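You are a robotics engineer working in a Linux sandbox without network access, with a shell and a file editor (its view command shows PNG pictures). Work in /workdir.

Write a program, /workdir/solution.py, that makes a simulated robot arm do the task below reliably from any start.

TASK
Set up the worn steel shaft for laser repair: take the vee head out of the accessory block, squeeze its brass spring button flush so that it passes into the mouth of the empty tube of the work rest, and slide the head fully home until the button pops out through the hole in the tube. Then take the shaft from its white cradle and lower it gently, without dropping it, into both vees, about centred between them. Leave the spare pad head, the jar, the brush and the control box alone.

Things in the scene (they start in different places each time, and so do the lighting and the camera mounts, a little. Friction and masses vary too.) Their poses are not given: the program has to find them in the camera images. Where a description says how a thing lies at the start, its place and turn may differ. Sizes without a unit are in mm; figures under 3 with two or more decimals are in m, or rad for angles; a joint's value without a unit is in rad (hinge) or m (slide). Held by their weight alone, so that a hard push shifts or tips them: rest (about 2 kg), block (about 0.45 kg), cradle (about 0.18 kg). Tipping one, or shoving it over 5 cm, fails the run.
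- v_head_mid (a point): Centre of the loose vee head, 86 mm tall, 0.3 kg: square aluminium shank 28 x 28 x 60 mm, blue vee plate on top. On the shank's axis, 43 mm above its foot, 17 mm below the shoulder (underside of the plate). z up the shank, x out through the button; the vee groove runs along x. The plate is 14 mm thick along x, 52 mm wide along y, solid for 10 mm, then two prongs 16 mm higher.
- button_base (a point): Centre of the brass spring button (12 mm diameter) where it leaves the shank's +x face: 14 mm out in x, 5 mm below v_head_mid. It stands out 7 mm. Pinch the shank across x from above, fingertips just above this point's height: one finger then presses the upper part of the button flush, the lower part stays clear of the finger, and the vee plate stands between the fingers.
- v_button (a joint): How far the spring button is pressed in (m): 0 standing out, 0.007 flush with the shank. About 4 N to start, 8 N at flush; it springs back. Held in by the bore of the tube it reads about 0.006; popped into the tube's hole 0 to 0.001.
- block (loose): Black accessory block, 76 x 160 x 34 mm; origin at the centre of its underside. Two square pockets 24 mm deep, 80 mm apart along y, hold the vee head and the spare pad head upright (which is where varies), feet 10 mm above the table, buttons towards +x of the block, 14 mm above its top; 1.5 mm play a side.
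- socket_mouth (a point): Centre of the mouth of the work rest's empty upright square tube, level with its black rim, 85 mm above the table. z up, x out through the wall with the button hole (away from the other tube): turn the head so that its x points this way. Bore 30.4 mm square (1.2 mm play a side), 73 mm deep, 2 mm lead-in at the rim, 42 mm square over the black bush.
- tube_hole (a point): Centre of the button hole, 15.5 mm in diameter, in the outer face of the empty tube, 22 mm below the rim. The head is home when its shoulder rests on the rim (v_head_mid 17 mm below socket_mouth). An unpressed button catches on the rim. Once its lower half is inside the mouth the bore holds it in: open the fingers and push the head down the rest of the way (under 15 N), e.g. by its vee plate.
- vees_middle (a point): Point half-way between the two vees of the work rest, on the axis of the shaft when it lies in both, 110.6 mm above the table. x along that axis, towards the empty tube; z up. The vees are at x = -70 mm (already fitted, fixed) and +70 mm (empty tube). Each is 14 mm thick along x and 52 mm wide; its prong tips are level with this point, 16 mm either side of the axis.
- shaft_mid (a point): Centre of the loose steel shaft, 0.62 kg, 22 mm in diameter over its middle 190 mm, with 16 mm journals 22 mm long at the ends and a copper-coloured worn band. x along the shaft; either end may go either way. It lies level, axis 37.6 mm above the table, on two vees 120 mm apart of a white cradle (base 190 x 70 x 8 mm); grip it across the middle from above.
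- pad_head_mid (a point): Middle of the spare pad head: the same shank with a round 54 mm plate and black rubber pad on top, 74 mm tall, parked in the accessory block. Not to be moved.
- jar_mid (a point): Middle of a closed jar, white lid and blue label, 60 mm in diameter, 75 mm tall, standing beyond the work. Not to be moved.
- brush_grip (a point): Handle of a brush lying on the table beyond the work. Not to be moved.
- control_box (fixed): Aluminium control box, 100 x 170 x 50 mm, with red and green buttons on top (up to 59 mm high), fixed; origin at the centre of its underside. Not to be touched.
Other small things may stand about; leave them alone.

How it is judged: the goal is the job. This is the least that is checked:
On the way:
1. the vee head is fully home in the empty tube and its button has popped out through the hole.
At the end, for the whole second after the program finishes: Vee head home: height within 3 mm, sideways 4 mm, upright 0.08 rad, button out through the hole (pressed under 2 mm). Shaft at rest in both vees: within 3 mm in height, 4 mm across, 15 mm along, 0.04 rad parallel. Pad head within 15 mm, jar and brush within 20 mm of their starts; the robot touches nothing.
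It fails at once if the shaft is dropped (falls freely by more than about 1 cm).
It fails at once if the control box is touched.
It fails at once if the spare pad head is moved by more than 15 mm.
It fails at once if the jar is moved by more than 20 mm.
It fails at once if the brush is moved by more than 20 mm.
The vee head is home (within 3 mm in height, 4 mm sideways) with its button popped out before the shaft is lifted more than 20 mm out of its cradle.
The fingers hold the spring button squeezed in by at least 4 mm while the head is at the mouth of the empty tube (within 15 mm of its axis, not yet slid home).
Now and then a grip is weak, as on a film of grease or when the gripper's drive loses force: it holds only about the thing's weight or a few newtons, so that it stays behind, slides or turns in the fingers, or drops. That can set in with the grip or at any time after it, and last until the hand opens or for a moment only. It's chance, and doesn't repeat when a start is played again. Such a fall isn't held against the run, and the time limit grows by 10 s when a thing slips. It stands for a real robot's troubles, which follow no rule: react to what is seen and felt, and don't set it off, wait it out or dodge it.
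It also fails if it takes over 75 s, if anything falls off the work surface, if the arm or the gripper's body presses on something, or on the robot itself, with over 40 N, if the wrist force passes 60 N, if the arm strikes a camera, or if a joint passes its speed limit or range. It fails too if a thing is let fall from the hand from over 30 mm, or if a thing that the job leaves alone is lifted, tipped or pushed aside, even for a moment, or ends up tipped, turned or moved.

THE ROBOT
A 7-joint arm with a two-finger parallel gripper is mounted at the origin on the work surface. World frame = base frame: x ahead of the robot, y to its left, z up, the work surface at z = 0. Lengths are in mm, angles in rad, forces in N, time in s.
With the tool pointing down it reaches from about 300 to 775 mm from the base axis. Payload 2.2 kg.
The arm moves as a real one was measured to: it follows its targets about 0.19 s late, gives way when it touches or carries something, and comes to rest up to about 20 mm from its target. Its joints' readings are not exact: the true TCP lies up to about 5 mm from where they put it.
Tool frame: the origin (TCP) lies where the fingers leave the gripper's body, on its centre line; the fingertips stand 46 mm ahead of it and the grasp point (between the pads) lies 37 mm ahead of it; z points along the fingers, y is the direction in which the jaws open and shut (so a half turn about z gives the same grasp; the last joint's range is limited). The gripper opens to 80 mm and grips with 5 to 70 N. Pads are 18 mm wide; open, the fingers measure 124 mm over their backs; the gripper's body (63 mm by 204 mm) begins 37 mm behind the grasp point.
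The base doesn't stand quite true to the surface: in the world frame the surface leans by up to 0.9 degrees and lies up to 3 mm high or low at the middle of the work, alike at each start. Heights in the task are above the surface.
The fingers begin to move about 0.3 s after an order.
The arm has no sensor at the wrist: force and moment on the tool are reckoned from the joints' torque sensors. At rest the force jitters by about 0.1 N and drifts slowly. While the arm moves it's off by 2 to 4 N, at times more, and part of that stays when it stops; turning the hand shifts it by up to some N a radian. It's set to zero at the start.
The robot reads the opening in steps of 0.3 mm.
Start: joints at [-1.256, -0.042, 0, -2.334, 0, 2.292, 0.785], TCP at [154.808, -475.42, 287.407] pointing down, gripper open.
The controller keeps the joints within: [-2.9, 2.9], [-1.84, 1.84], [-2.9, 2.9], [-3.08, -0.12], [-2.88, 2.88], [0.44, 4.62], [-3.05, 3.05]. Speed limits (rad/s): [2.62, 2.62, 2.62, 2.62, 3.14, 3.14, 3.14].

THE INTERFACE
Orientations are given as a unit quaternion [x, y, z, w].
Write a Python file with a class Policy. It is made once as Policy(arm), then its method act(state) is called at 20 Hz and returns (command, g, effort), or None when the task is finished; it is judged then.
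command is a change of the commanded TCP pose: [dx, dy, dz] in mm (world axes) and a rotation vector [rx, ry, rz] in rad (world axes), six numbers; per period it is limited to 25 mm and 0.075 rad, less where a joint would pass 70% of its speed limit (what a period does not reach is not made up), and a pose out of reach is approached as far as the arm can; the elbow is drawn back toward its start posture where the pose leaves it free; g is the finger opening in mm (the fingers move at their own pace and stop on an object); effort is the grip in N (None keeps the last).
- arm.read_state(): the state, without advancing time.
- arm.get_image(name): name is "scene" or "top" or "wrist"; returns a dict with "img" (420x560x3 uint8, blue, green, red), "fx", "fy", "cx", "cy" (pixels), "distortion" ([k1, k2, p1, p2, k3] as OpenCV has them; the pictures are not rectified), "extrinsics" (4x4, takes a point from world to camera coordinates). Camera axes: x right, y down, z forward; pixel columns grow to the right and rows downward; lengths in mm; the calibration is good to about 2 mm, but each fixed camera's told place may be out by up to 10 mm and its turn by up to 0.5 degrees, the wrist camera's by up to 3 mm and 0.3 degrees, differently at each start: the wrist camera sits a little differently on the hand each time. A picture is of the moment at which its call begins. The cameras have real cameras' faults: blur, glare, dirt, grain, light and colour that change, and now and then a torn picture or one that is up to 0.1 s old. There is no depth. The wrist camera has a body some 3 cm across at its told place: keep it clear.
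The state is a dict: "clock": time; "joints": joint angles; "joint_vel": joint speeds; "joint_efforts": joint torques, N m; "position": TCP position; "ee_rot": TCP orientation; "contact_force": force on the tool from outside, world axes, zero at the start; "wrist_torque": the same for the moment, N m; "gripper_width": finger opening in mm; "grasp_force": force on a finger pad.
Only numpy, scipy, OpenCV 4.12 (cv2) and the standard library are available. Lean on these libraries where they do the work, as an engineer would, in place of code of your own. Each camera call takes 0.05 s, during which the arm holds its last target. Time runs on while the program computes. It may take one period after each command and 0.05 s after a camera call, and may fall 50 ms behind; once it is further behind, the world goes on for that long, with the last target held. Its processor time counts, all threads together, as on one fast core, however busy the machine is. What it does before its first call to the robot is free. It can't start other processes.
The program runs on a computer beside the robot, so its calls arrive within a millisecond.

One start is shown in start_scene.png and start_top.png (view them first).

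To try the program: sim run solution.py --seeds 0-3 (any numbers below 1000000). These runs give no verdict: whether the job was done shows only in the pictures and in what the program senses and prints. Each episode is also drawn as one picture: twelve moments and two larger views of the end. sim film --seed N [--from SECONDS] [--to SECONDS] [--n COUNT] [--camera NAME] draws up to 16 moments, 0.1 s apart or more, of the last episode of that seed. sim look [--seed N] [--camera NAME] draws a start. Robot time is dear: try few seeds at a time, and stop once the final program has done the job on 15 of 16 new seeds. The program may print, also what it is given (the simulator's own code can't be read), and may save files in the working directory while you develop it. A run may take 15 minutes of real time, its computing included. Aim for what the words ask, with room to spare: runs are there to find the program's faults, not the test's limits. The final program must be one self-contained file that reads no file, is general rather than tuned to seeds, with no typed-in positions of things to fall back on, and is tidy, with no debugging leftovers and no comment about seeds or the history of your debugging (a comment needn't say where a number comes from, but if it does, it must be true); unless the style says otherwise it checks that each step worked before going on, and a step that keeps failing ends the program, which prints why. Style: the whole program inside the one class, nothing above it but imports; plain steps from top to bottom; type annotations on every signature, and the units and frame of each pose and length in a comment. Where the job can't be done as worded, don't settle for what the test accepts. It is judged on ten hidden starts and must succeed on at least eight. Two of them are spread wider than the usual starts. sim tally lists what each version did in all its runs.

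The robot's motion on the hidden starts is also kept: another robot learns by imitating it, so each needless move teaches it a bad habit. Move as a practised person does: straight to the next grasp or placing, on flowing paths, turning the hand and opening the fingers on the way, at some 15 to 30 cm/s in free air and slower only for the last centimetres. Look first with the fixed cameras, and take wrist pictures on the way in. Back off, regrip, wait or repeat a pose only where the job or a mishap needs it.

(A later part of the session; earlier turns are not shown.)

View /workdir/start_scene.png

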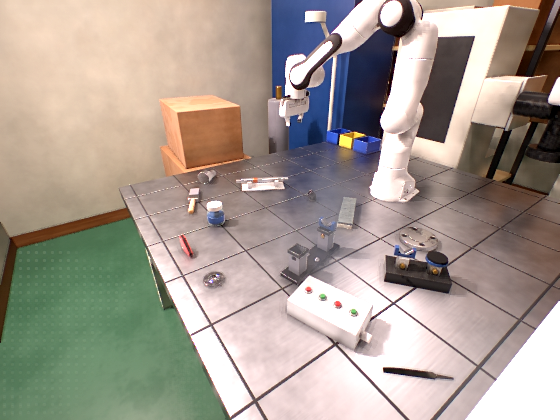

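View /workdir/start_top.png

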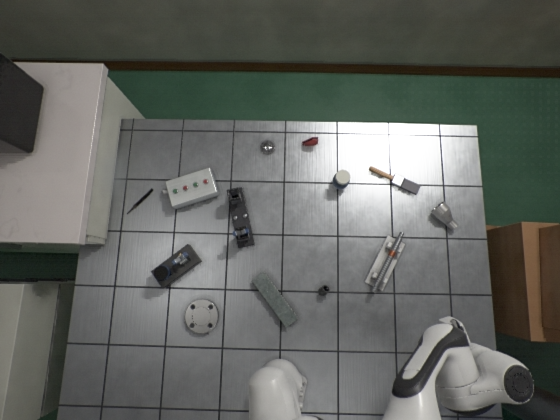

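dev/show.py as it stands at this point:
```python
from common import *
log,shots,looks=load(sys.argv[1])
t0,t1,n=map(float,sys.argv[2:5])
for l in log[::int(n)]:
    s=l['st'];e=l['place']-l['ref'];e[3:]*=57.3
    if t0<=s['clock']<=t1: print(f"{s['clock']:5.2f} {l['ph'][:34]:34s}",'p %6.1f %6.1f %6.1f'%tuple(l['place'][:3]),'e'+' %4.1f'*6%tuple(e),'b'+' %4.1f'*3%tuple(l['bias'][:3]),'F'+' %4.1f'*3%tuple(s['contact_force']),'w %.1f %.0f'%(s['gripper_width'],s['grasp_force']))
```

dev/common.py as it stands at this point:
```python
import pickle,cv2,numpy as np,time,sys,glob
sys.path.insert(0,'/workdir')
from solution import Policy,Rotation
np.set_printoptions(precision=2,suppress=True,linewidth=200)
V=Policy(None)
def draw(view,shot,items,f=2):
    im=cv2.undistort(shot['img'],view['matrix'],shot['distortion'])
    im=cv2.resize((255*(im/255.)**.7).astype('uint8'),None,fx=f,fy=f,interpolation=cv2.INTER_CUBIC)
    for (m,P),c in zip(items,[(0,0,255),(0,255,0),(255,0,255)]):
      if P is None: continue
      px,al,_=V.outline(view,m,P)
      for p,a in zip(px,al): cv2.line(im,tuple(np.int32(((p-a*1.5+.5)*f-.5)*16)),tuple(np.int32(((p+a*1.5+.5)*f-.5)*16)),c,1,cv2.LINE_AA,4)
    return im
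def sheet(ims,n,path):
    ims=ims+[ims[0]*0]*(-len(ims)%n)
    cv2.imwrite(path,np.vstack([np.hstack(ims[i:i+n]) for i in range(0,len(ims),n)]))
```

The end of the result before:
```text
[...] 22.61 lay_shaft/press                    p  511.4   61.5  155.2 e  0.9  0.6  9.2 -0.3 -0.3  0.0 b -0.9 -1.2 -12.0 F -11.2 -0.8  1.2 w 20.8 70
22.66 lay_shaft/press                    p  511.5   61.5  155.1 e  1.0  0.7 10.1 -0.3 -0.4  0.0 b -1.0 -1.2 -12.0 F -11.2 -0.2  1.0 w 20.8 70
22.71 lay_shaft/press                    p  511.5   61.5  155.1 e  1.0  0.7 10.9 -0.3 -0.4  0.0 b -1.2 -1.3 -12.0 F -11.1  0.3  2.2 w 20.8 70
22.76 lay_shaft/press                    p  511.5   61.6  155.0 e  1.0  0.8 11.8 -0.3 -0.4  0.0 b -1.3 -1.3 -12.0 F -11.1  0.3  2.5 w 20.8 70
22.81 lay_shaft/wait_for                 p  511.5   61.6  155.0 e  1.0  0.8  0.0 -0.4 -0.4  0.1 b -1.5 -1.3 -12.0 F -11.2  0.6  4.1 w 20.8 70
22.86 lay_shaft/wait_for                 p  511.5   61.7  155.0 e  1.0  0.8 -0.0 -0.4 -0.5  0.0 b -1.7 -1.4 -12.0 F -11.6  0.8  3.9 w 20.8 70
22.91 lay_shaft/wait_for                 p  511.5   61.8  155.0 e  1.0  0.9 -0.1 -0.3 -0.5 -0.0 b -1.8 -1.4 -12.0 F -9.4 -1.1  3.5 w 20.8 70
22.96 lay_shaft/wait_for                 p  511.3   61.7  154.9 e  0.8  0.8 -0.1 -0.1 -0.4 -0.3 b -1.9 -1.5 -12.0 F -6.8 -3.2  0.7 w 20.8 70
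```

```bash
cd /workdir; export OMP_NUM_THREADS=1 OPENBLAS_NUM_THREADS=1
sim film --seed 3 --from 9.2 --to 12.2 --n 6 --camera wrist; python3 dev/show.py 7 18.2 21.6 2;python3 dev/show.py 3 4.2 6 1; python3 dev/show.py 6 5.2 7 2
cat > dev/t6.py <<'E'
from common import *
ims=[]
for k,n in ((3,'head'),(6,'head'),(5,'head'),(7,'shaft')):
    log,shots,looks=load(k);i,n,g,r,s,h=[l for l in looks if l[1]==n and l[5]][-1]
    t,c,shot,tool,sh=shots[i];V.camera_shift=sh;v=V.prepare(c,shot,tool)
    ims.append(draw(v,shot,[(n,tool@r)],2.5)[300:,400:1200])
sheet(ims,2,'pics/z.png')
E
python3 dev/t6.py; ls pics
```

View /workdir/pics/z.png

```text
picture: /workdir/pics/part_0_3.png
18.21 pick_shaft/close/wait_for          p  424.9 -339.8   78.6 e  0.1 -0.6  0.1  0.0 -0.2 -0.1 b  0.8 -1.2 -12.0 F -6.5 -1.3  2.1 w 52.0 0
18.31 pick_shaft/close/wait_for          p  425.0 -339.8   78.6 e  0.1 -0.6  0.1 -0.0 -0.2 -0.0 b  0.8 -1.1 -12.0 F -7.3 -1.6  2.8 w 45.9 0
18.41 pick_shaft/close/wait_for          p  425.0 -339.7   78.6 e  0.1 -0.5  0.1 -0.1 -0.1  0.1 b  0.8 -1.1 -12.0 F -6.8 -1.5  2.7 w 36.4 0
18.51 pick_shaft/close/wait_for          p  425.0 -339.7   78.6 e  0.1 -0.5  0.1 -0.1 -0.1  0.1 b  0.8 -1.1 -12.0 F -6.8 -2.1  2.1 w 26.3 0
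18.61 lay_shaft/rise/wait_for            p  425.1 -339.5   78.5 e  0.0  0.0  0.0  0.0  0.0 -0.0 b  0.8 -1.1 -12.0 F -7.4 -3.0  1.7 w 20.8 70
18.71 lay_shaft/rise/wait_for            p  425.1 -339.5   78.6 e  0.0 -0.0  0.0 -0.0 -0.0 -0.0 b  0.8 -1.1 -12.0 F -7.3 -3.3  0.5 w 20.8 70
18.81 lay_shaft/rise/wait_for            p  425.6 -339.7   79.5 e  0.5 -0.2  0.3 -0.1 -0.1  0.1 b  0.7 -1.0 -12.0 F -7.6 -3.6 -6.4 w 20.8 70
18.91 lay_shaft/rise/wait_for            p  427.3 -340.6   84.6 e  2.2 -1.1  0.4 -0.4 -0.3  0.3 b  0.3 -0.8 -12.0 F -5.7 -1.3 -8.5 w 20.8 70
19.01 lay_shaft/rise/wait_for            p  429.5 -341.4   96.9 e  4.4 -1.9  0.7 -0.6 -0.5  0.3 b -0.3 -0.3 -12.0 F -7.6 -2.6 -8.6 w 20.8 70
19.11 lay_shaft/rise/wait_for            p  431.2 -341.2  116.5 e  6.1 -1.7  1.5 -0.5 -0.7  0.3 b -0.9  0.2 -12.0 F -5.5 -4.7 -6.0 w 20.8 70
19.21 lay_shaft/follow/wait_for          p  431.8 -340.2  139.7 e  6.6 -0.7  2.9 -0.3 -0.7  0.2 b -1.5  0.5 -12.0 F -6.7 -1.4 -6.2 w 20.8 70
19.31 lay_shaft/follow/wait_for          p  431.2 -338.6  161.7 e  6.1  0.9  3.9 -0.1 -0.7  0.2 b -2.1  0.4 -12.0 F -5.5 -1.5 -5.4 w 20.8 70
19.41 lay_shaft/follow/wait_for          p  429.8 -336.8  177.9 e  4.6  2.3  4.1  0.0 -0.5  0.2 b -2.7  0.0 -12.0 F -5.8 -2.6 -3.1 w 20.8 70
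19.51 lay_shaft/follow/wait_for          p  427.8 -334.5  185.8 e  2.0  1.5  3.4  0.2 -0.2  0.1 b -3.2 -0.4 -12.0 F -6.7 -3.3 -5.9 w 20.8 70
19.61 lay_shaft/follow/wait_for          p  427.2 -328.3  187.1 e -0.4 -0.4  2.1  0.2  0.1 -0.0 b -3.3 -0.4 -12.0 F -5.9 -6.0 -5.0 w 20.8 70
19.71 lay_shaft/follow/wait_for          p  429.0 -314.8  185.9 e -1.7 -1.1  0.9  0.4  0.4 -0.1 b -2.9 -0.3 -12.0 F -9.3 -5.7 -3.8 w 20.8 70
19.81 lay_shaft/follow/wait_for          p  433.9 -294.6  186.0 e -0.9 -0.4  1.0  0.3  0.4 -0.1 b -2.6 -0.3 -12.0 F -7.6 -4.3 -5.9 w 21.1 37
19.91 lay_shaft/follow/wait_for          p  440.0 -270.0  186.5 e  0.4  1.4  1.5  0.3  0.4  0.0 b -2.5 -0.5 -12.0 F -6.2 -1.9 -6.3 w 20.8 70
20.01 lay_shaft/follow/wait_for          p  445.7 -245.0  187.0 e  1.1  2.9  2.0  0.2  0.2  0.1 b -2.6 -1.1 -12.0 F -5.6 -3.2 -5.4 w 20.8 70
20.11 lay_shaft/follow/wait_for          p  450.5 -221.3  187.3 e  0.8  3.2  2.3  0.1  0.1  0.1 b -2.8 -1.7 -12.0 F -6.9 -3.0 -5.3 w 20.8 70
20.21 lay_shaft/follow/wait_for          p  454.7 -198.7  187.3 e  0.0  2.3  2.3  0.1  0.1  0.1 b -2.8 -2.2 -12.0 F -7.1 -3.4 -5.1 w 20.8 70
20.31 lay_shaft/follow/wait_for          p  458.9 -176.4  187.0 e -0.7  1.1  2.0  0.0  0.0  0.1 b -2.7 -2.5 -12.0 F -6.4 -3.4 -5.3 w 20.8 70
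20.41 lay_shaft/follow/wait_for          p  463.6 -153.9  186.8 e -1.1  0.2  1.8  0.0  0.0  0.0 b -2.5 -2.6 -12.0 F -8.0 -3.3 -4.0 w 20.8 70
20.51 lay_shaft/follow/wait_for          p  468.7 -130.7  186.7 e -1.0 -0.2  1.7 -0.0  0.0  0.0 b -2.3 -2.6 -12.0 F -7.4 -3.9 -6.5 w 20.8 70
20.61 lay_shaft/follow/wait_for          p  474.0 -107.2  186.6 e -0.7 -0.0  1.6 -0.0 -0.0  0.0 b -2.1 -2.5 -12.0 F -7.4 -2.8 -6.2 w 20.8 70
20.71 lay_shaft/follow/wait_for          p  478.8  -83.4  186.7 e -0.9  0.2  1.7 -0.0 -0.0  0.0 b -2.0 -2.6 -12.0 F -7.4 -3.2 -4.9 w 20.8 70
20.81 lay_shaft/follow/wait_for          p  482.7  -60.0  186.9 e -2.0  0.2  1.9 -0.0 -0.1  0.0 b -1.6 -2.6 -12.0 F -6.2 -2.5 -7.3 w 20.8 70
20.91 lay_shaft/follow/wait_for          p  487.6  -37.0  187.2 e -2.1 -0.3  2.2  0.1 -0.2  0.0 b -1.2 -2.6 -12.0 F -7.9 -2.9 -6.8 w 20.8 70
21.01 lay_shaft/follow/wait_for          p  493.2  -14.1  187.6 e -1.5 -0.9  2.6  0.1 -0.2  0.0 b -1.0 -2.5 -12.0 F -6.9 -4.4 -5.3 w 20.8 70
21.11 lay_shaft/follow/wait_for          p  498.9    8.7  187.6 e -0.8 -1.2  2.6  0.1 -0.2  0.0 b -0.8 -2.2 -12.0 F -6.5 -4.0 -5.3 w 20.8 70
21.26 lay_shaft                          p  505.6   37.9  187.1 e -0.2 -1.2  2.1  0.2 -0.1  0.0 b -0.8 -2.0 -12.0 F -8.3 -1.5 -3.3 w 20.8 70
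21.46 lay_shaft                          p  509.8   56.5  185.7 e -0.2 -2.0  2.0  0.1  0.0 -0.0 b -0.7 -1.3 -12.0 F -7.9 -1.6 -5.5 w 20.8 70
 4.22 pick_head/close/wait_for           p  506.1 -430.5  101.9 e  0.8 -1.5  0.2 -0.3 -0.3 -0.1 b  1.1  1.3 -1.2 F -1.1  0.8  0.9 w 56.0 0
 4.27 pick_head/close/wait_for           p  506.1 -430.3  102.0 e  0.9 -1.4  0.2 -0.2 -0.4 -0.1 b  1.0  1.5 -1.2 F -1.3  1.2  2.0 w 56.0 0
 4.32 pick_head/close/wait_for           p  506.2 -430.2  102.0 e  0.9 -1.2  0.3 -0.1 -0.4 -0.1 b  0.8  1.6 -1.3 F -1.4  1.7  2.1 w 56.0 0
 4.37 pick_head/close/wait_for           p  506.1 -430.1  102.0 e  0.8 -1.1  0.2 -0.0 -0.4 -0.1 b  0.7  1.7 -1.3 F -2.5  2.0  1.2 w 53.9 0
 4.42 pick_head/close/wait_for           p  505.9 -430.2  102.0 e  0.6 -1.2  0.2 -0.1 -0.3 -0.1 b  0.6  1.8 -1.3 F -2.0  0.9  1.0 w 49.9 0
 4.47 pick_head/close/wait_for           p  505.9 -430.2  102.0 e  0.6 -1.2  0.2 -0.2 -0.2 -0.0 b  0.5  2.0 -1.3 F -1.6  0.1  1.4 w 45.3 0
 4.52 pick_head/close/wait_for           p  506.1 -430.0  102.0 e  0.8 -1.0  0.2 -0.4 -0.1  0.1 b  0.4  2.1 -1.4 F  0.4 -0.3  1.6 w 40.4 0
 4.57 pick_head/close/wait_for           p  506.9 -429.1  102.1 e  1.6 -0.1  0.3 -0.5  0.0  0.2 b  0.4  2.1 -1.4 F  2.0  0.9 -0.2 w 35.5 1
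 4.62 pick_head/close/wait_for           p  507.3 -428.3  102.1 e  2.0  0.7  0.3 -0.4  0.0  0.2 b  0.4  2.1 -1.4 F -3.4 -0.9  3.6 w 30.6 8
 4.67 insert_head/rise/wait_for          p  507.2 -428.2  102.1 e  0.0  0.0  0.0  0.0  0.0  0.0 b  0.4  2.1 -1.4 F -1.1  1.0  3.4 w 27.5 70
 4.72 insert_head/rise/wait_for          p  507.1 -428.3  102.1 e -0.1 -0.1 -0.0  0.0 -0.0 -0.1 b  0.4  2.1 -1.4 F -0.5  1.4  2.8 w 27.5 70
 4.77 insert_head/rise/wait_for          p  507.1 -428.3  102.1 e -0.1 -0.1  0.0  0.0 -0.0 -0.1 b  0.5  2.2 -1.4 F -0.4  1.3  1.7 w 27.5 70
 4.82 insert_head/rise/wait_for          p  507.2 -428.3  102.3 e  0.0 -0.1  0.1 -0.0 -0.0 -0.0 b  0.4  2.2 -1.4 F -0.1  1.0 -1.8 w 27.5 70
 4.87 insert_head/rise/wait_for          p  507.3 -428.3  102.6 e  0.2 -0.1 -0.1 -0.1 -0.0 -0.0 b  0.4  2.2 -1.4 F -0.0  0.2 -2.2 w 27.5 70
 4.92 insert_head/rise/wait_for          p  507.5 -428.4  103.7 e  0.4 -0.2 -0.7 -0.1 -0.0 -0.0 b  0.4  2.2 -1.3 F -1.7  0.1 -4.6 w 27.5 70
 4.97 insert_head/rise/wait_for          p  507.7 -428.6  106.3 e  0.6 -0.4 -1.4 -0.1 -0.1 -0.1 b  0.3  2.3 -1.1 F -0.2 -0.9 -5.5 w 27.5 70
 5.02 insert_head/rise/wait_for          p  507.9 -429.1  110.9 e  0.8 -0.9 -1.9 -0.0 -0.2 -0.1 b  0.2  2.3 -1.0 F  1.2  1.9 -3.0 w 27.5 70
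 5.07 insert_head/rise/wait_for          p  508.2 -429.7  117.7 e  1.1 -1.5 -2.1 -0.0 -0.2 -0.1 b  0.1  2.5 -0.7 F -0.2  0.2 -5.7 w 27.5 70
 5.12 insert_head/rise/wait_for          p  508.5 -430.2  126.5 e  1.3 -2.0 -2.0 -0.0 -0.3 -0.1 b -0.1  2.7 -0.5 F  0.2  2.5 -4.3 w 27.5 70
 5.17 insert_head/approach/follow/wait_f p  508.8 -430.7  137.1 e  1.7 -2.5 -1.4 -0.0 -0.4 -0.1 b -0.3  3.0 -0.4 F  0.7  2.4 -4.1 w 27.5 70
 5.22 insert_head/approach/follow/wait_f p  509.1 -431.2  149.0 e  1.9 -3.0 -0.4 -0.1 -0.4 -0.1 b -0.5  3.3 -0.4 F  0.7  2.2 -4.1 w 27.5 70
 5.27 insert_head/approach/follow/wait_f p  509.1 -431.4  161.2 e  2.0 -3.2  0.9 -0.1 -0.4 -0.1 b -0.8  3.6 -0.4 F  0.2  1.7 -3.8 w 27.5 70
 5.32 insert_head/approach/follow/wait_f p  508.9 -431.3  173.4 e  1.7 -3.2  2.0 -0.2 -0.4 -0.1 b -1.0  3.9 -0.6 F  1.0  1.5 -2.1 w 27.5 70
 5.37 insert_head/approach/follow/wait_f p  508.6 -430.6  185.2 e  1.4 -3.0  2.9 -0.2 -0.4 -0.1 b -1.2  4.2 -0.9 F -0.4  1.4 -1.5 w 27.5 70
 5.42 insert_head/approach/follow/wait_f p  508.5 -428.3  196.4 e  1.3 -2.4  3.5 -0.2 -0.2 -0.0 b -1.3  4.4 -1.2 F  0.8 -1.3 -3.5 w 27.5 70
 5.47 insert_head/approach/follow/wait_f p  508.8 -423.9  206.2 e  1.5 -1.4  3.8 -0.2 -0.1  0.1 b -1.5  4.6 -1.5 F  0.3 -1.2 -2.5 w 27.5 70
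 5.52 insert_head/approach/follow/wait_f p  509.4 -417.2  214.3 e  1.9 -0.0  3.8 -0.2  0.1  0.3 b -1.7  4.6 -1.8 F  1.8 -0.4 -1.4 w 27.5 70
 5.57 insert_head/approach/follow/wait_f p  510.3 -408.4  220.3 e  2.6  1.5  3.6 -0.1  0.3  0.5 b -1.9  4.5 -2.1 F  0.8 -1.0 -1.3 w 27.5 70
 5.62 insert_head/approach/follow/wait_f p  511.2 -397.5  224.1 e  3.3  3.0  3.1 -0.1  0.4  0.6 b -2.2  4.2 -2.4 F -0.4 -2.4 -1.0 w 27.5 70
 5.67 insert_head/approach/follow/wait_f p  511.6 -384.7  226.0 e  3.4  4.5  2.4 -0.0  0.6  0.6 b -2.5  3.9 -2.7 F  0.9 -2.0 -1.9 w 27.5 70
 5.72 insert_head/approach/follow/wait_f p  511.9 -371.1  226.4 e  3.3  5.7  1.7  0.0  0.8  0.6 b -2.7  3.6 -2.8 F -0.3 -0.6 -2.5 w 27.5 70
 5.77 insert_head/approach/follow/wait_f p  512.0 -357.1  226.0 e  3.1  6.4  1.0  0.1  0.9  0.6 b -2.9  3.3 -2.9 F -0.0 -0.4 -2.6 w 27.5 70
 5.82 insert_head/approach/follow/wait_f p  511.9 -343.3  225.3 e  2.6  6.6  0.3  0.1  0.8  0.6 b -3.0  3.0 -3.0 F  0.8  1.2 -3.0 w 27.5 70
 5.87 insert_head/approach/follow/wait_f p  511.6 -330.0  224.7 e  1.9  6.4 -0.3  0.1  0.8  0.5 b -3.2  2.7 -3.0 F  0.2  1.0 -3.8 w 27.5 70
 5.92 insert_head/approach/follow/wait_f p  511.2 -317.1  224.4 e  1.2  5.8 -0.6  0.1  0.7  0.5 b -3.2  2.4 -2.9 F -0.7  0.3 -1.9 w 27.5 70
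 5.97 insert_head/approach/follow/wait_f p  510.8 -304.4  224.2 e  0.4  5.1 -0.8  0.0  0.6  0.4 b -3.2  2.1 -2.8 F -0.2  0.3 -2.1 w 27.5 70
 5.23 pick_head/close/wait_for           p  374.0  204.4   95.9 e  1.1  0.6 -0.1 -0.1 -0.7  0.2 b -0.5  1.2 -2.4 F  0.3 -7.3  8.7 w 56.0 0
 5.33 pick_head/close/wait_for           p  374.3  204.3   96.1 e  1.3  0.6  0.1  0.1 -0.5 -0.1 b -0.8  1.1 -2.4 F  2.9 -7.6  0.7 w 56.0 0
 5.43 pick_head/close/wait_for           p  374.5  203.7   96.0 e  1.6 -0.0  0.0  0.2 -0.4 -0.2 b -1.2  1.0 -2.4 F  2.6 -6.6  0.2 w 56.0 0
 5.53 pick_head/close/wait_for           p  374.7  203.5   96.0 e  1.7 -0.3 -0.0  0.3 -0.3 -0.2 b -1.7  1.0 -2.4 F  2.7 -7.8  0.6 w 49.9 0
 5.63 pick_head/close/wait_for           p  374.4  203.9   95.9 e  1.4  0.2 -0.0  0.3 -0.2 -0.1 b -2.0  0.9 -2.4 F  2.4 -9.5  1.0 w 40.4 0
 5.73 pick_head/close/wait_for           p  373.6  204.6   96.0 e  0.6  0.9  0.0  0.1 -0.2  0.1 b -2.0  0.9 -2.4 F  2.8 -7.8  3.1 w 30.3 7
 5.83 insert_head/rise/wait_for          p  372.8  205.4   95.9 e -0.2  0.3 -0.1 -0.0  0.0 -0.0 b -2.0  0.9 -2.4 F  1.2 -9.2  4.2 w 27.5 70
 5.93 insert_head/rise/wait_for          p  372.9  205.5   96.1 e -0.1  0.3  0.1  0.0  0.0 -0.2 b -2.0  0.8 -2.4 F  1.9 -6.9 -2.7 w 27.5 70
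 6.03 insert_head/rise/wait_for          p  373.5  205.2   97.6 e  0.5  0.0 -0.7  0.2 -0.0 -0.2 b -2.0  0.7 -2.3 F  2.4 -6.0 -5.4 w 27.5 70
 6.13 insert_head/rise/wait_for          p  374.7  203.2  104.9 e  1.7 -1.9 -1.8  0.3 -0.1 -0.0 b -2.3  0.9 -2.0 F -0.2 -6.1 -5.6 w 27.5 70
 6.23 insert_head/rise/wait_for          p  376.2  201.5  120.5 e  3.3 -3.6 -2.0  0.2 -0.3  0.1 b -2.9  1.5 -1.6 F  3.3 -6.9 -7.0 w 27.5 70
 6.33 insert_head/approach/follow/wait_f p  378.0  201.1  143.0 e  5.0 -4.0 -0.3 -0.0 -0.6  0.1 b -3.5  2.1 -1.4 F  1.8 -6.1 -5.1 w 27.5 70
 6.43 insert_head/approach/follow/wait_f p  377.9  202.3  167.3 e  4.9 -2.9  2.0 -0.2 -0.7  0.1 b -4.1  2.7 -1.7 F  0.7 -5.2 -4.1 w 27.5 70
 6.53 insert_head/approach/follow/wait_f p  377.1  203.6  189.7 e  1.9 -1.2  2.5 -0.2 -0.9  0.1 b -4.7  3.1 -2.3 F  0.2 -6.4 -3.7 w 27.5 70
 6.63 insert_head/approach/follow/wait_f p  382.0  203.7  207.5 e -1.8  0.3  1.3 -0.2 -0.8  0.0 b -4.7  3.1 -2.6 F  0.1 -7.3 -3.1 w 27.5 70
 6.73 insert_head/approach/follow/wait_f p  396.1  201.8  218.8 e -4.2  1.2 -0.1 -0.1 -0.3 -0.1 b -4.2  3.0 -2.6 F -1.7 -7.4 -3.6 w 27.5 70
 6.83 insert_head/approach/follow/wait_f p  418.7  199.9  224.0 e -5.1  3.2 -0.2  0.1  0.3 -0.0 b -3.6  2.5 -2.6 F  0.2 -6.9 -5.7 w 27.5 70
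 6.93 insert_head/approach/follow/wait_f p  446.1  198.1  224.9 e -4.2  5.7 -0.1  0.3  0.7  0.0 b -3.0  1.9 -2.5 F  1.4 -5.2 -4.2 w 27.5 70
film_17_0.png
film_18_0.png
film_19_0.png
film_25_1.png
film_25_2.png
film_25_3.png
film_25_4.png
film_25_5.png
film_25_6.png
look_1.png
m_scene0.png
m_scene1.png
m_top0.png
m_top1.png
part_0_3.png
w.png
z.png
```

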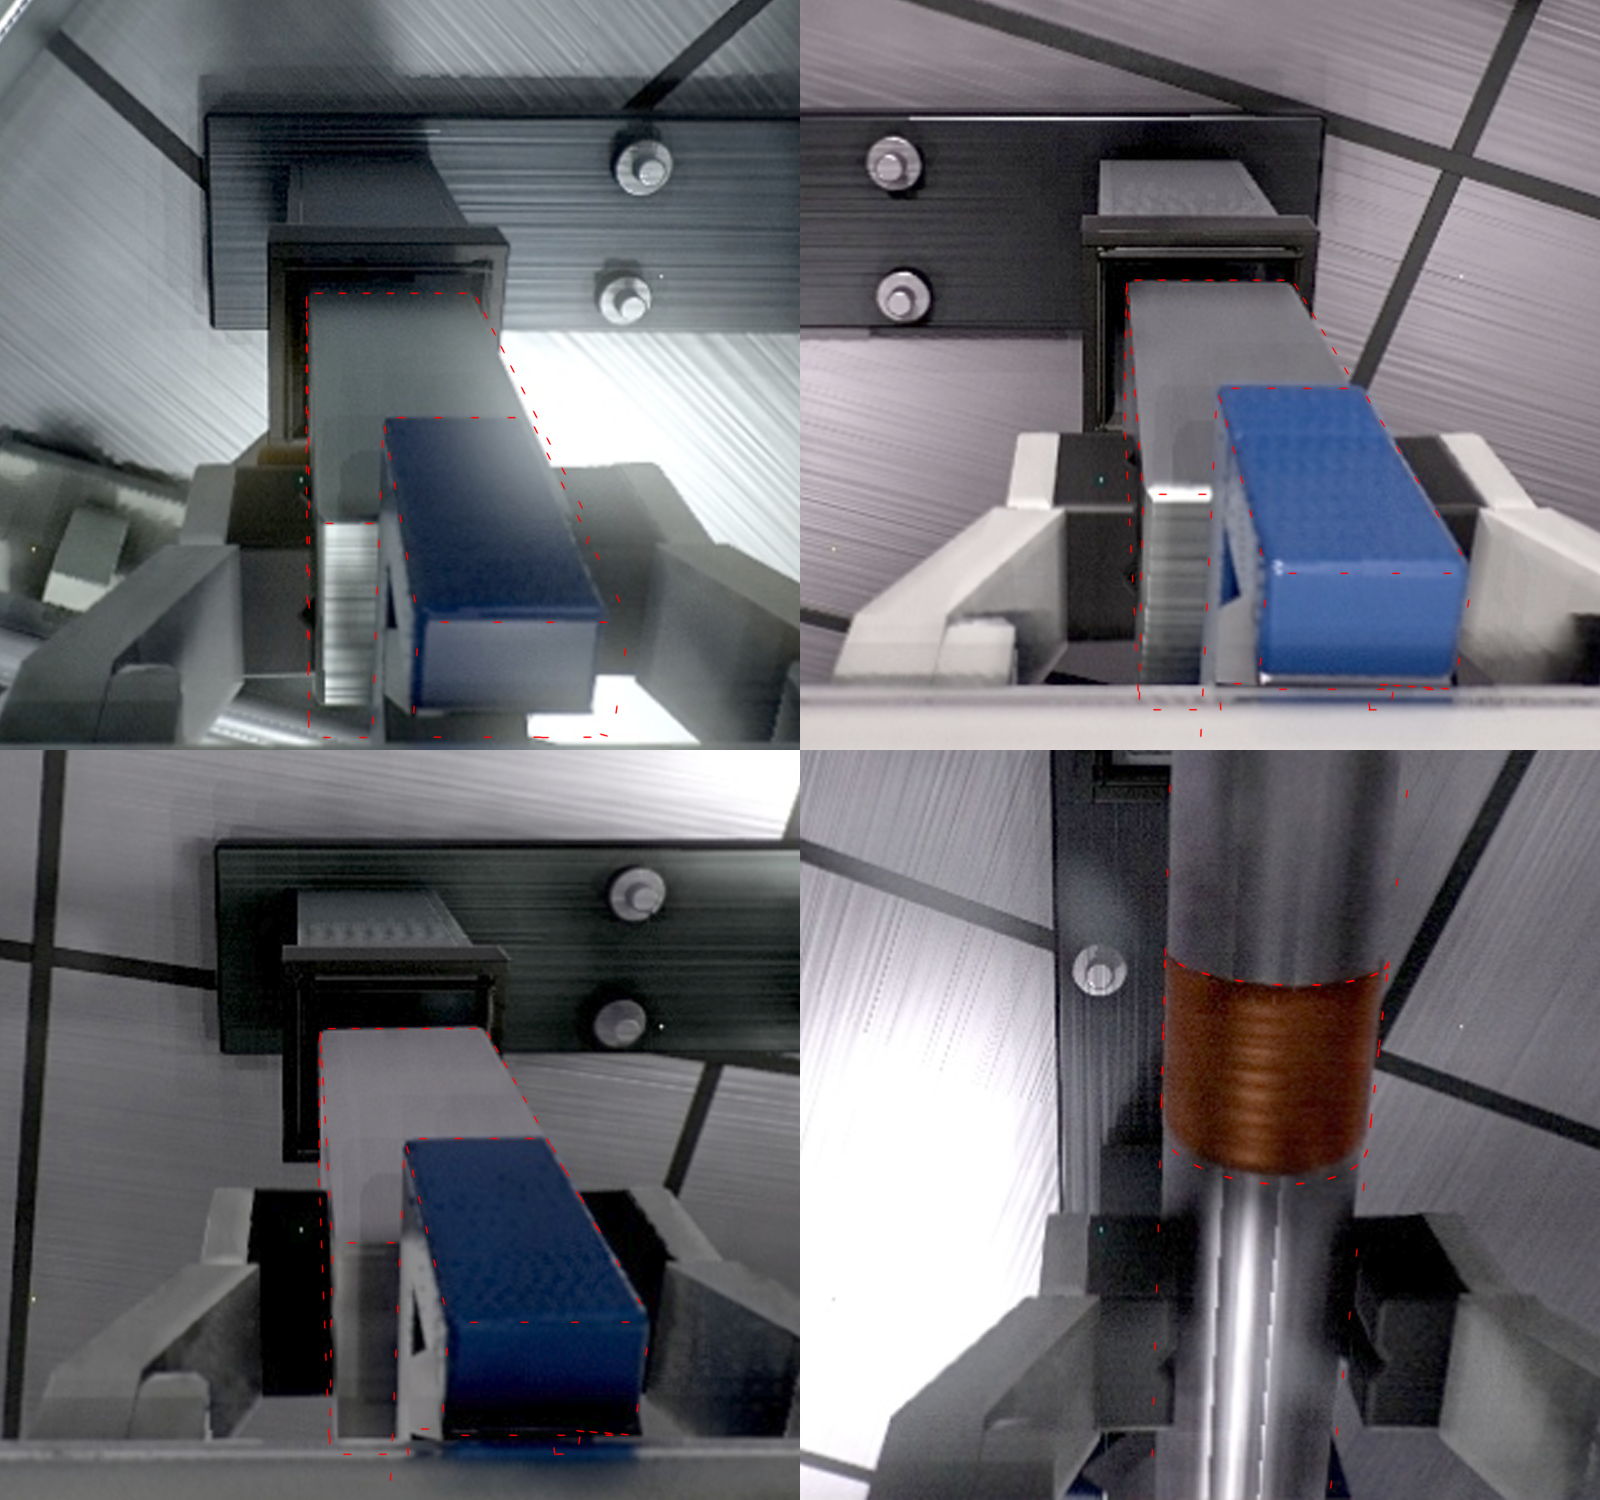

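```bash
cd /workdir; export OMP_NUM_THREADS=1 OPENBLAS_NUM_THREADS=1
sim film --seed 4 --from 9.4 --to 12.2 --n 6 --camera wrist
python3 - <<'E'
import sys;sys.path.insert(0,'dev')
from common import *
for k in (3,6,7):
    log=load(k)[0]
    print(k,[(round(l['st']['clock'],2),round(l['st']['gripper_width'],1),round(l['st']['grasp_force'])) for l in log if l['g']==0 and l['st']['gripper_width']<32 and abs(l['st']['grasp_force']-70)>1])
for l in log[::8]: print('%.1f'%l['st']['clock'],l['st']['joints'],l['bias'][:3],l['bias'][3:]*57)
E
python3 dev/show.py 7 12 18 3
```

```bash
cd /workdir; ls -t pics | head -3
```

```text
picture: /workdir/pics/part_1_4.png
3 [(4.62, 30.6, 8), (6.42, 27.8, 27), (6.47, 27.8, 20)]
6 [(5.73, 30.3, 7), (10.98, 27.8, 26)]
7 [(6.56, 30.3, 7), (11.06, 27.5, 71), (11.11, 27.5, 72), (11.16, 27.5, 71), (11.21, 27.5, 72), (11.26, 27.5, 73), (11.31, 27.5, 73), (11.36, 27.5, 74), (18.46, 31.2, 0), (18.51, 26.3, 0), (18.56, 21.4, 22), (19.76, 21.1, 39), (19.81, 21.1, 37)]
0.4 [-1.26 -0.04  0.   -2.33  0.    2.29  0.79] [-0. -0.  0.] [-0. -0.  0.]
0.8 [-1.25 -0.08  0.01 -2.38  0.    2.3   0.81] [ 0.23  0.31 -0.13] [-0.03 -0.02 -0.03]
1.2 [-1.17 -0.3   0.09 -2.64  0.04  2.34  0.94] [-1.61 -0.79 -2.23] [-0.06  0.03 -0.18]
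1.6 [-1.03 -0.52  0.19 -2.85  0.13  2.34  1.11] [-1.83 -2.62 -3.69] [ 0.22  0.06 -0.35]
2.0 [-0.83 -0.69  0.34 -2.97  0.28  2.3   1.32] [-2.1  -3.5  -4.35] [ 0.57  0.18 -0.54]
2.4 [-0.61 -0.74  0.52 -3.    0.45  2.28  1.56] [-0.76 -3.22 -4.31] [ 0.93  0.38 -0.67]
2.8 [-0.5  -0.64  0.74 -2.9   0.56  2.3   1.82] [ 1.37 -0.82 -4.44] [ 1.18  0.4  -0.64]
3.2 [-0.44 -0.42  0.9  -2.73  0.49  2.4   2.15] [ 1.72  1.36 -4.37] [ 1.11  0.29 -0.43]
3.7 [-0.4   0.01  0.99 -2.47  0.02  2.48  2.7 ] [ 1.17  4.62 -4.23] [ 1.26  0.05 -0.25]
4.5 [ 0.11  0.34  0.46 -2.42 -0.29  2.7   3.  ] [ 3.33  1.59 -8.79] [ 0.35 -0.86  0.46]
5.2 [ 0.25  0.35  0.32 -2.42 -0.28  2.75  3.  ] [  0.83  -0.52 -10.55] [ 0.07 -1.    0.48]
5.6 [ 0.32  0.36  0.26 -2.42 -0.27  2.76  2.99] [ -0.2   -0.36 -10.73] [ 0.22 -0.88  0.75]
6.0 [ 0.37  0.37  0.21 -2.42 -0.23  2.78  2.96] [ -1.41  -0.15 -11.77] [ 0.26 -0.71  0.67]
6.4 [ 0.39  0.37  0.19 -2.42 -0.19  2.78  2.92] [ -2.45  -1.25 -11.67] [ 0.01 -0.61  0.66]
6.8 [ 0.41  0.36  0.18 -2.43 -0.17  2.78  2.91] [ -2.48  -1.42 -11.64] [-0.05 -0.64  0.75]
7.2 [ 0.42  0.2   0.18 -2.44 -0.08  2.65  2.84] [ -4.08  -0.11 -11.2 ] [-0.32 -0.62  0.69]
7.6 [ 0.41  0.05  0.13 -2.42 -0.02  2.46  2.7 ] [ -4.11   1.03 -11.99] [-0.23 -0.35  0.58]
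8.0 [ 0.31  0.13  0.03 -2.3  -0.01  2.43  2.41] [ -1.75   0.43 -11.56] [ 0.   -0.63  0.52]
8.6 [ 0.19  0.27 -0.03 -2.1   0.01  2.37  2.13] [ -0.14  -0.67 -10.7 ] [ 0.13 -0.91  0.61]
9.4 [ 0.19  0.36 -0.04 -2.1   0.    2.46  2.15] [  1.92  -1.66 -11.65] [-0.1  -1.28  0.23]
9.8 [ 0.19  0.37 -0.04 -2.1  -0.    2.48  2.16] [  1.2   -1.25 -10.78] [-0.11 -1.26  0.18]
10.2 [ 0.19  0.39 -0.04 -2.1  -0.    2.5   2.16] [  0.94  -0.93 -10.99] [-0.12 -1.25  0.17]
10.6 [ 0.19  0.42 -0.04 -2.1  -0.    2.53  2.16] [  0.94  -0.93 -10.99] [-0.12 -1.25  0.17]
11.0 [ 0.19  0.44 -0.04 -2.1  -0.    2.55  2.16] [  0.94  -0.93 -10.99] [-0.12 -1.25  0.17]
11.4 [ 0.19  0.45 -0.04 -2.1  -0.    2.57  2.16] [  0.94  -0.93 -10.99] [-0.12 -1.25  0.17]
11.8 [ 0.19  0.45 -0.04 -2.1  -0.    2.57  2.16] [  0.94  -0.93 -10.99] [-0.12 -1.25  0.17]
12.2 [ 0.19  0.45 -0.04 -2.1  -0.    2.57  2.16] [  0.94  -0.93 -10.99] [-0.12 -1.25  0.17]
12.6 [ 0.19  0.48 -0.04 -2.1  -0.    2.58  2.16] [  0.94  -0.93 -10.99] [-0.12 -1.25  0.17]
13.0 [ 0.18  0.5  -0.04 -2.1  -0.    2.6   2.16] [  0.94  -0.93 -10.99] [-0.12 -1.25  0.17]
13.4 [ 0.18  0.5  -0.04 -2.1  -0.    2.61  2.16] [  0.94  -0.93 -10.99] [-0.12 -1.25  0.17]
13.8 [ 0.18  0.5  -0.04 -2.1  -0.    2.62  2.16] [  0.94  -0.93 -10.99] [-0.12 -1.25  0.17]
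14.2 [ 0.18  0.49 -0.04 -2.1  -0.    2.62  2.16] [  0.45  -1.01 -11.27] [-0.13 -1.16  0.16]
14.6 [ 0.18  0.34 -0.04 -2.1  -0.01  2.46  2.16] [ -2.09  -1.77 -11.72] [-0.19 -0.67  0.06]
15.0 [ 0.07  0.25 -0.04 -2.2  -0.01  2.45  1.84] [ -1.59  -0.26 -11.46] [-0.19 -0.96  0.24]
15.4 [-0.08  0.16 -0.06 -2.32 -0.01  2.5   1.29] [ -0.58   1.65 -11.89] [-0.01 -1.1   0.29]
15.8 [-0.24  0.14 -0.11 -2.36  0.01  2.51  0.71] [  0.11   2.23 -12.  ] [ 0.32 -0.98  0.26]
16.2 [-0.41  0.17 -0.15 -2.32  0.03  2.49  0.14] [  0.63   1.37 -12.  ] [ 0.75 -0.72  0.26]
17.0 [-0.54  0.33 -0.13 -2.25  0.08  2.57 -0.28] [  1.01  -1.62 -12.  ] [ 0.76 -0.74  0.58]
17.6 [-0.57  0.46 -0.1  -2.23  0.1   2.69 -0.29] [  1.26  -1.45 -11.94] [ 0.81 -0.72  0.54]
18.0 [-0.59  0.5  -0.08 -2.22  0.1   2.72 -0.29] [  0.98  -1.46 -11.96] [ 0.79 -0.65  0.55]
18.4 [-0.59  0.51 -0.08 -2.22  0.1   2.73 -0.29] [  0.75  -1.07 -12.  ] [ 0.79 -0.52  0.59]
18.8 [-0.59  0.51 -0.08 -2.22  0.09  2.73 -0.29] [  0.67  -1.03 -12.  ] [ 0.79 -0.51  0.59]
19.2 [-0.59  0.37 -0.08 -2.23  0.06  2.62 -0.26] [ -1.53   0.48 -12.  ] [ 1.15 -0.14  0.38]
19.6 [-0.59  0.24 -0.07 -2.26  0.03  2.5  -0.23] [ -3.27  -0.43 -12.  ] [1.12 0.13 0.26]
20.0 [-0.5   0.17 -0.   -2.37  0.    2.54 -0.06] [ -2.63  -1.09 -12.  ] [ 0.88 -0.15  0.29]
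20.4 [-0.39  0.13  0.07 -2.44 -0.02  2.56  0.14] [ -2.47  -2.59 -12.  ] [ 0.84 -0.2   0.21]
20.8 [-0.27  0.12  0.14 -2.45 -0.03  2.57  0.34] [ -1.64  -2.61 -12.  ] [ 0.86 -0.19  0.18]
21.3 [-0.12  0.17  0.19 -2.37 -0.05  2.54  0.55] [ -0.78  -1.95 -12.  ] [ 0.75 -0.03  0.15]
21.9 [-0.07  0.24  0.18 -2.35 -0.09  2.59  0.62] [  0.13  -0.82 -12.  ] [ 0.71 -0.26  0.24]
22.3 [-0.05  0.26  0.16 -2.35 -0.09  2.61  0.62] [ -0.13  -1.07 -12.  ] [ 0.74 -0.24  0.33]
22.7 [-0.03  0.26  0.14 -2.35 -0.09  2.62  0.62] [ -1.04  -1.24 -12.  ] [ 0.93 -0.05  0.35]
23.1 [-0.02  0.26  0.13 -2.35 -0.06  2.61  0.6 ] [ -2.11  -1.65 -11.96] [1.05 0.25 0.44]
23.5 [ 0.    0.26  0.11 -2.35 -0.05  2.61  0.6 ] [ -2.16  -1.9  -11.81] [0.93 0.25 0.54]
23.9 [ 0.    0.19  0.11 -2.35 -0.03  2.54  0.57] [ -2.31  -1.27 -11.52] [0.84 0.27 0.56]
24.3 [ 0.01  0.13  0.11 -2.34 -0.02  2.46  0.57] [ -1.99  -0.23 -11.92] [0.85 0.26 0.57]
12.11 insert_head/press                  p  577.0   86.0  134.8 e  1.1 -0.0  0.8 -0.0 -0.4  0.2 b  0.9 -0.9 -11.0 F -2.9 -0.8  0.2 w 59.1 0
12.26 insert_head/press                  p  575.9   85.8  130.7 e  0.1 -0.3  0.6 -0.1 -0.1  0.2 b  0.9 -0.9 -11.0 F -0.7 -1.0  1.3 w 60.0 0
12.41 insert_head/press                  p  575.4   85.6  125.9 e -0.5 -0.5  0.3 -0.1 -0.0  0.2 b  0.9 -0.9 -11.0 F -1.8  0.7  1.9 w 60.0 0
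12.56 insert_head/press                  p  575.0   85.4  121.4 e -0.8 -0.6  0.2 -0.1 -0.0  0.2 b  0.9 -0.9 -11.0 F  0.2 -0.3  2.0 w 60.0 0
12.71 insert_head/press                  p  574.9   85.3  117.0 e -0.9 -0.7  0.4 -0.2 -0.0  0.2 b  0.9 -0.9 -11.0 F -1.0 -0.1  0.8 w 60.0 0
12.86 insert_head/press                  p  575.2   85.3  112.8 e -0.6 -0.8  0.6 -0.2 -0.1  0.2 b  0.9 -0.9 -11.0 F -3.0  0.9  7.9 w 60.0 0
13.01 insert_head/press                  p  575.9   85.2  112.8 e  0.1 -0.8  5.2 -0.1 -0.2  0.2 b  0.9 -0.9 -11.0 F -3.7  1.0  5.9 w 60.0 0
13.16 insert_head/press                  p  576.2   85.3  112.7 e  0.4 -0.8  9.5 -0.1 -0.3  0.2 b  0.9 -0.9 -11.0 F -3.6  0.0  7.5 w 60.0 0
13.31 insert_head/press                  p  576.6   85.4  112.5 e  0.8 -0.7 13.9 -0.1 -0.5  0.2 b  0.9 -0.9 -11.0 F -4.5 -1.7 10.5 w 60.0 0
13.46 insert_head/press                  p  577.1   85.4  112.4 e  1.2 -0.6 18.2 -0.1 -0.6  0.2 b  0.9 -0.9 -11.0 F -5.2 -0.9 12.5 w 60.0 0
13.61 insert_head/press                  p  577.5   85.5  112.4 e  1.7 -0.5 22.5 -0.1 -0.8  0.2 b  0.9 -0.9 -11.0 F -6.3 -2.2 14.4 w 60.0 0
13.76 insert_head/press                  p  577.7   85.6  112.4 e  1.8 -0.5 23.7 -0.0 -0.8  0.2 b  0.9 -0.9 -11.0 F -6.0 -2.6 13.5 w 60.0 0
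13.91 pick_shaft/rise/wait_for           p  577.7   85.6  112.4 e  0.0 -0.0  0.0 -0.0 -0.0 -0.0 b  0.9 -0.9 -11.0 F -5.9 -2.8 13.7 w 60.0 0
14.06 pick_shaft/rise/wait_for           p  578.2   85.7  113.8 e  0.5  0.1  0.8  0.0 -0.1 -0.0 b  0.8 -0.9 -11.1 F -1.4 -0.1 -0.1 w 60.0 0
14.21 pick_shaft/rise/wait_for           p  580.3   86.1  122.6 e  2.6  0.5  0.2  0.0 -0.6  0.1 b  0.2 -1.1 -11.3 F -1.6  1.7 -2.3 w 60.0 0
14.41 pick_shaft/approach/follow/wait_fo p  581.5   86.4  157.2 e  3.9  0.9  0.6  0.1 -0.7  0.2 b -1.0 -1.4 -11.4 F -1.7  1.8  1.2 w 60.0 0
14.56 pick_shaft/approach/follow/wait_fo p  579.8   86.3  186.0 e  2.1  0.8  0.7  0.1 -0.5  0.0 b -1.9 -1.7 -11.7 F -1.4  1.2  1.7 w 60.0 0
14.71 pick_shaft/approach/follow/wait_fo p  575.8   80.0  201.9 e  0.1 -0.2  0.1  0.1  0.1 -0.3 b -2.2 -1.8 -11.7 F -0.4  1.3  0.7 w 60.0 0
14.86 pick_shaft/approach/follow/wait_fo p  567.9   55.7  204.4 e -0.3 -3.7 -0.6 -0.0  0.6 -0.3 b -2.0 -1.2 -11.6 F -2.2  3.4  2.6 w 52.9 0
15.01 pick_shaft/approach/follow/wait_fo p  555.1   18.7  204.5 e -0.5 -6.0 -0.5 -0.0  0.6 -0.2 b -1.6 -0.3 -11.5 F -1.6  1.6  0.1 w 52.0 0
15.16 pick_shaft/approach/follow/wait_fo p  540.9  -17.6  205.5 e -0.9 -4.2  0.5 -0.1  0.3 -0.1 b -1.2  0.6 -11.5 F -3.1  1.3  1.1 w 52.0 0
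15.31 pick_shaft/approach/follow/wait_fo p  526.8  -53.0  205.8 e -1.2 -1.5  0.8 -0.3  0.0  0.0 b -0.8  1.4 -11.7 F -1.8  0.6  0.3 w 52.0 0
15.46 pick_shaft/approach/follow/wait_fo p  513.0  -90.1  205.6 e -1.3 -0.5  0.6 -0.4 -0.1  0.1 b -0.5  1.7 -12.0 F -3.6  0.6  0.0 w 52.0 0
15.61 pick_shaft/approach/follow/wait_fo p  499.4 -128.0  205.3 e -1.1 -0.3  0.3 -0.4 -0.1  0.0 b -0.2  2.0 -12.0 F -3.0  1.8  0.3 w 52.0 0
15.76 pick_shaft/approach/follow/wait_fo p  485.9 -165.8  205.0 e -0.8 -0.0  0.0 -0.4 -0.2  0.0 b  0.1  2.2 -12.0 F -5.3  1.5 -0.6 w 52.0 0
15.91 pick_shaft/approach/follow/wait_fo p  471.6 -203.2  205.2 e -1.4  0.7  0.2 -0.5 -0.3 -0.0 b  0.3  2.3 -12.0 F -4.7  0.3 -0.7 w 52.0 0
16.06 pick_shaft/approach/follow/wait_fo p  457.9 -239.8  206.1 e -1.3  2.2  1.1 -0.6 -0.4 -0.0 b  0.6  2.0 -12.0 F -6.5  1.4 -0.5 w 52.0 0
16.21 pick_shaft/approach/follow/wait_fo p  445.3 -277.4  206.5 e -0.1  2.7  1.5 -0.5 -0.4 -0.0 b  0.6  1.4 -12.0 F -7.1  0.1  0.5 w 52.0 0
16.51 pick_shaft/approach                p  427.2 -330.1  204.1 e  1.2  3.6  0.5 -0.2 -0.1 -0.4 b  0.0 -0.1 -12.0 F -6.0 -2.0  0.5 w 52.0 0
16.81 pick_shaft/approach                p  423.4 -337.9  180.7 e -1.0  1.3  2.7  0.3  0.2 -0.3 b  0.2 -1.7 -12.0 F -7.8 -2.2  0.5 w 52.0 0
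17.11 pick_shaft/approach                p  422.5 -339.6  138.1 e -1.8 -0.1  2.4  0.1  0.2  0.1 b  1.4 -1.6 -12.0 F -7.0 -2.4  0.8 w 52.0 0
17.41 pick_shaft/follow/wait_for         p  425.2 -339.5  104.8 e  0.6 -0.1  1.3 -0.1 -0.1  0.0 b  1.7 -1.7 -12.0 F -5.9 -1.6  0.1 w 52.0 0
17.56 pick_shaft/follow/wait_for         p  425.6 -339.8   99.7 e  0.8 -0.5 -0.2 -0.2 -0.2 -0.1 b  1.3 -1.5 -12.0 F -7.8 -2.0  0.3 w 52.0 0
17.71 pick_shaft/follow/wait_for         p  425.0 -339.3   97.0 e  0.2 -0.1 -0.2 -0.1 -0.1  0.0 b  1.2 -1.4 -11.9 F -6.8 -2.0  0.4 w 52.0 0
17.86 pick_shaft/follow/wait_for         p  425.1 -339.0   89.2 e  0.3  0.2  0.2  0.1 -0.1  0.0 b  1.1 -1.5 -11.9 F -5.7 -1.6  0.8 w 52.0 0
```

```text
part_1_4.png
z.png
part_0_3.png
```

View /workdir/pics/part_1_4.png

View /workdir/pics/film_25_4.png

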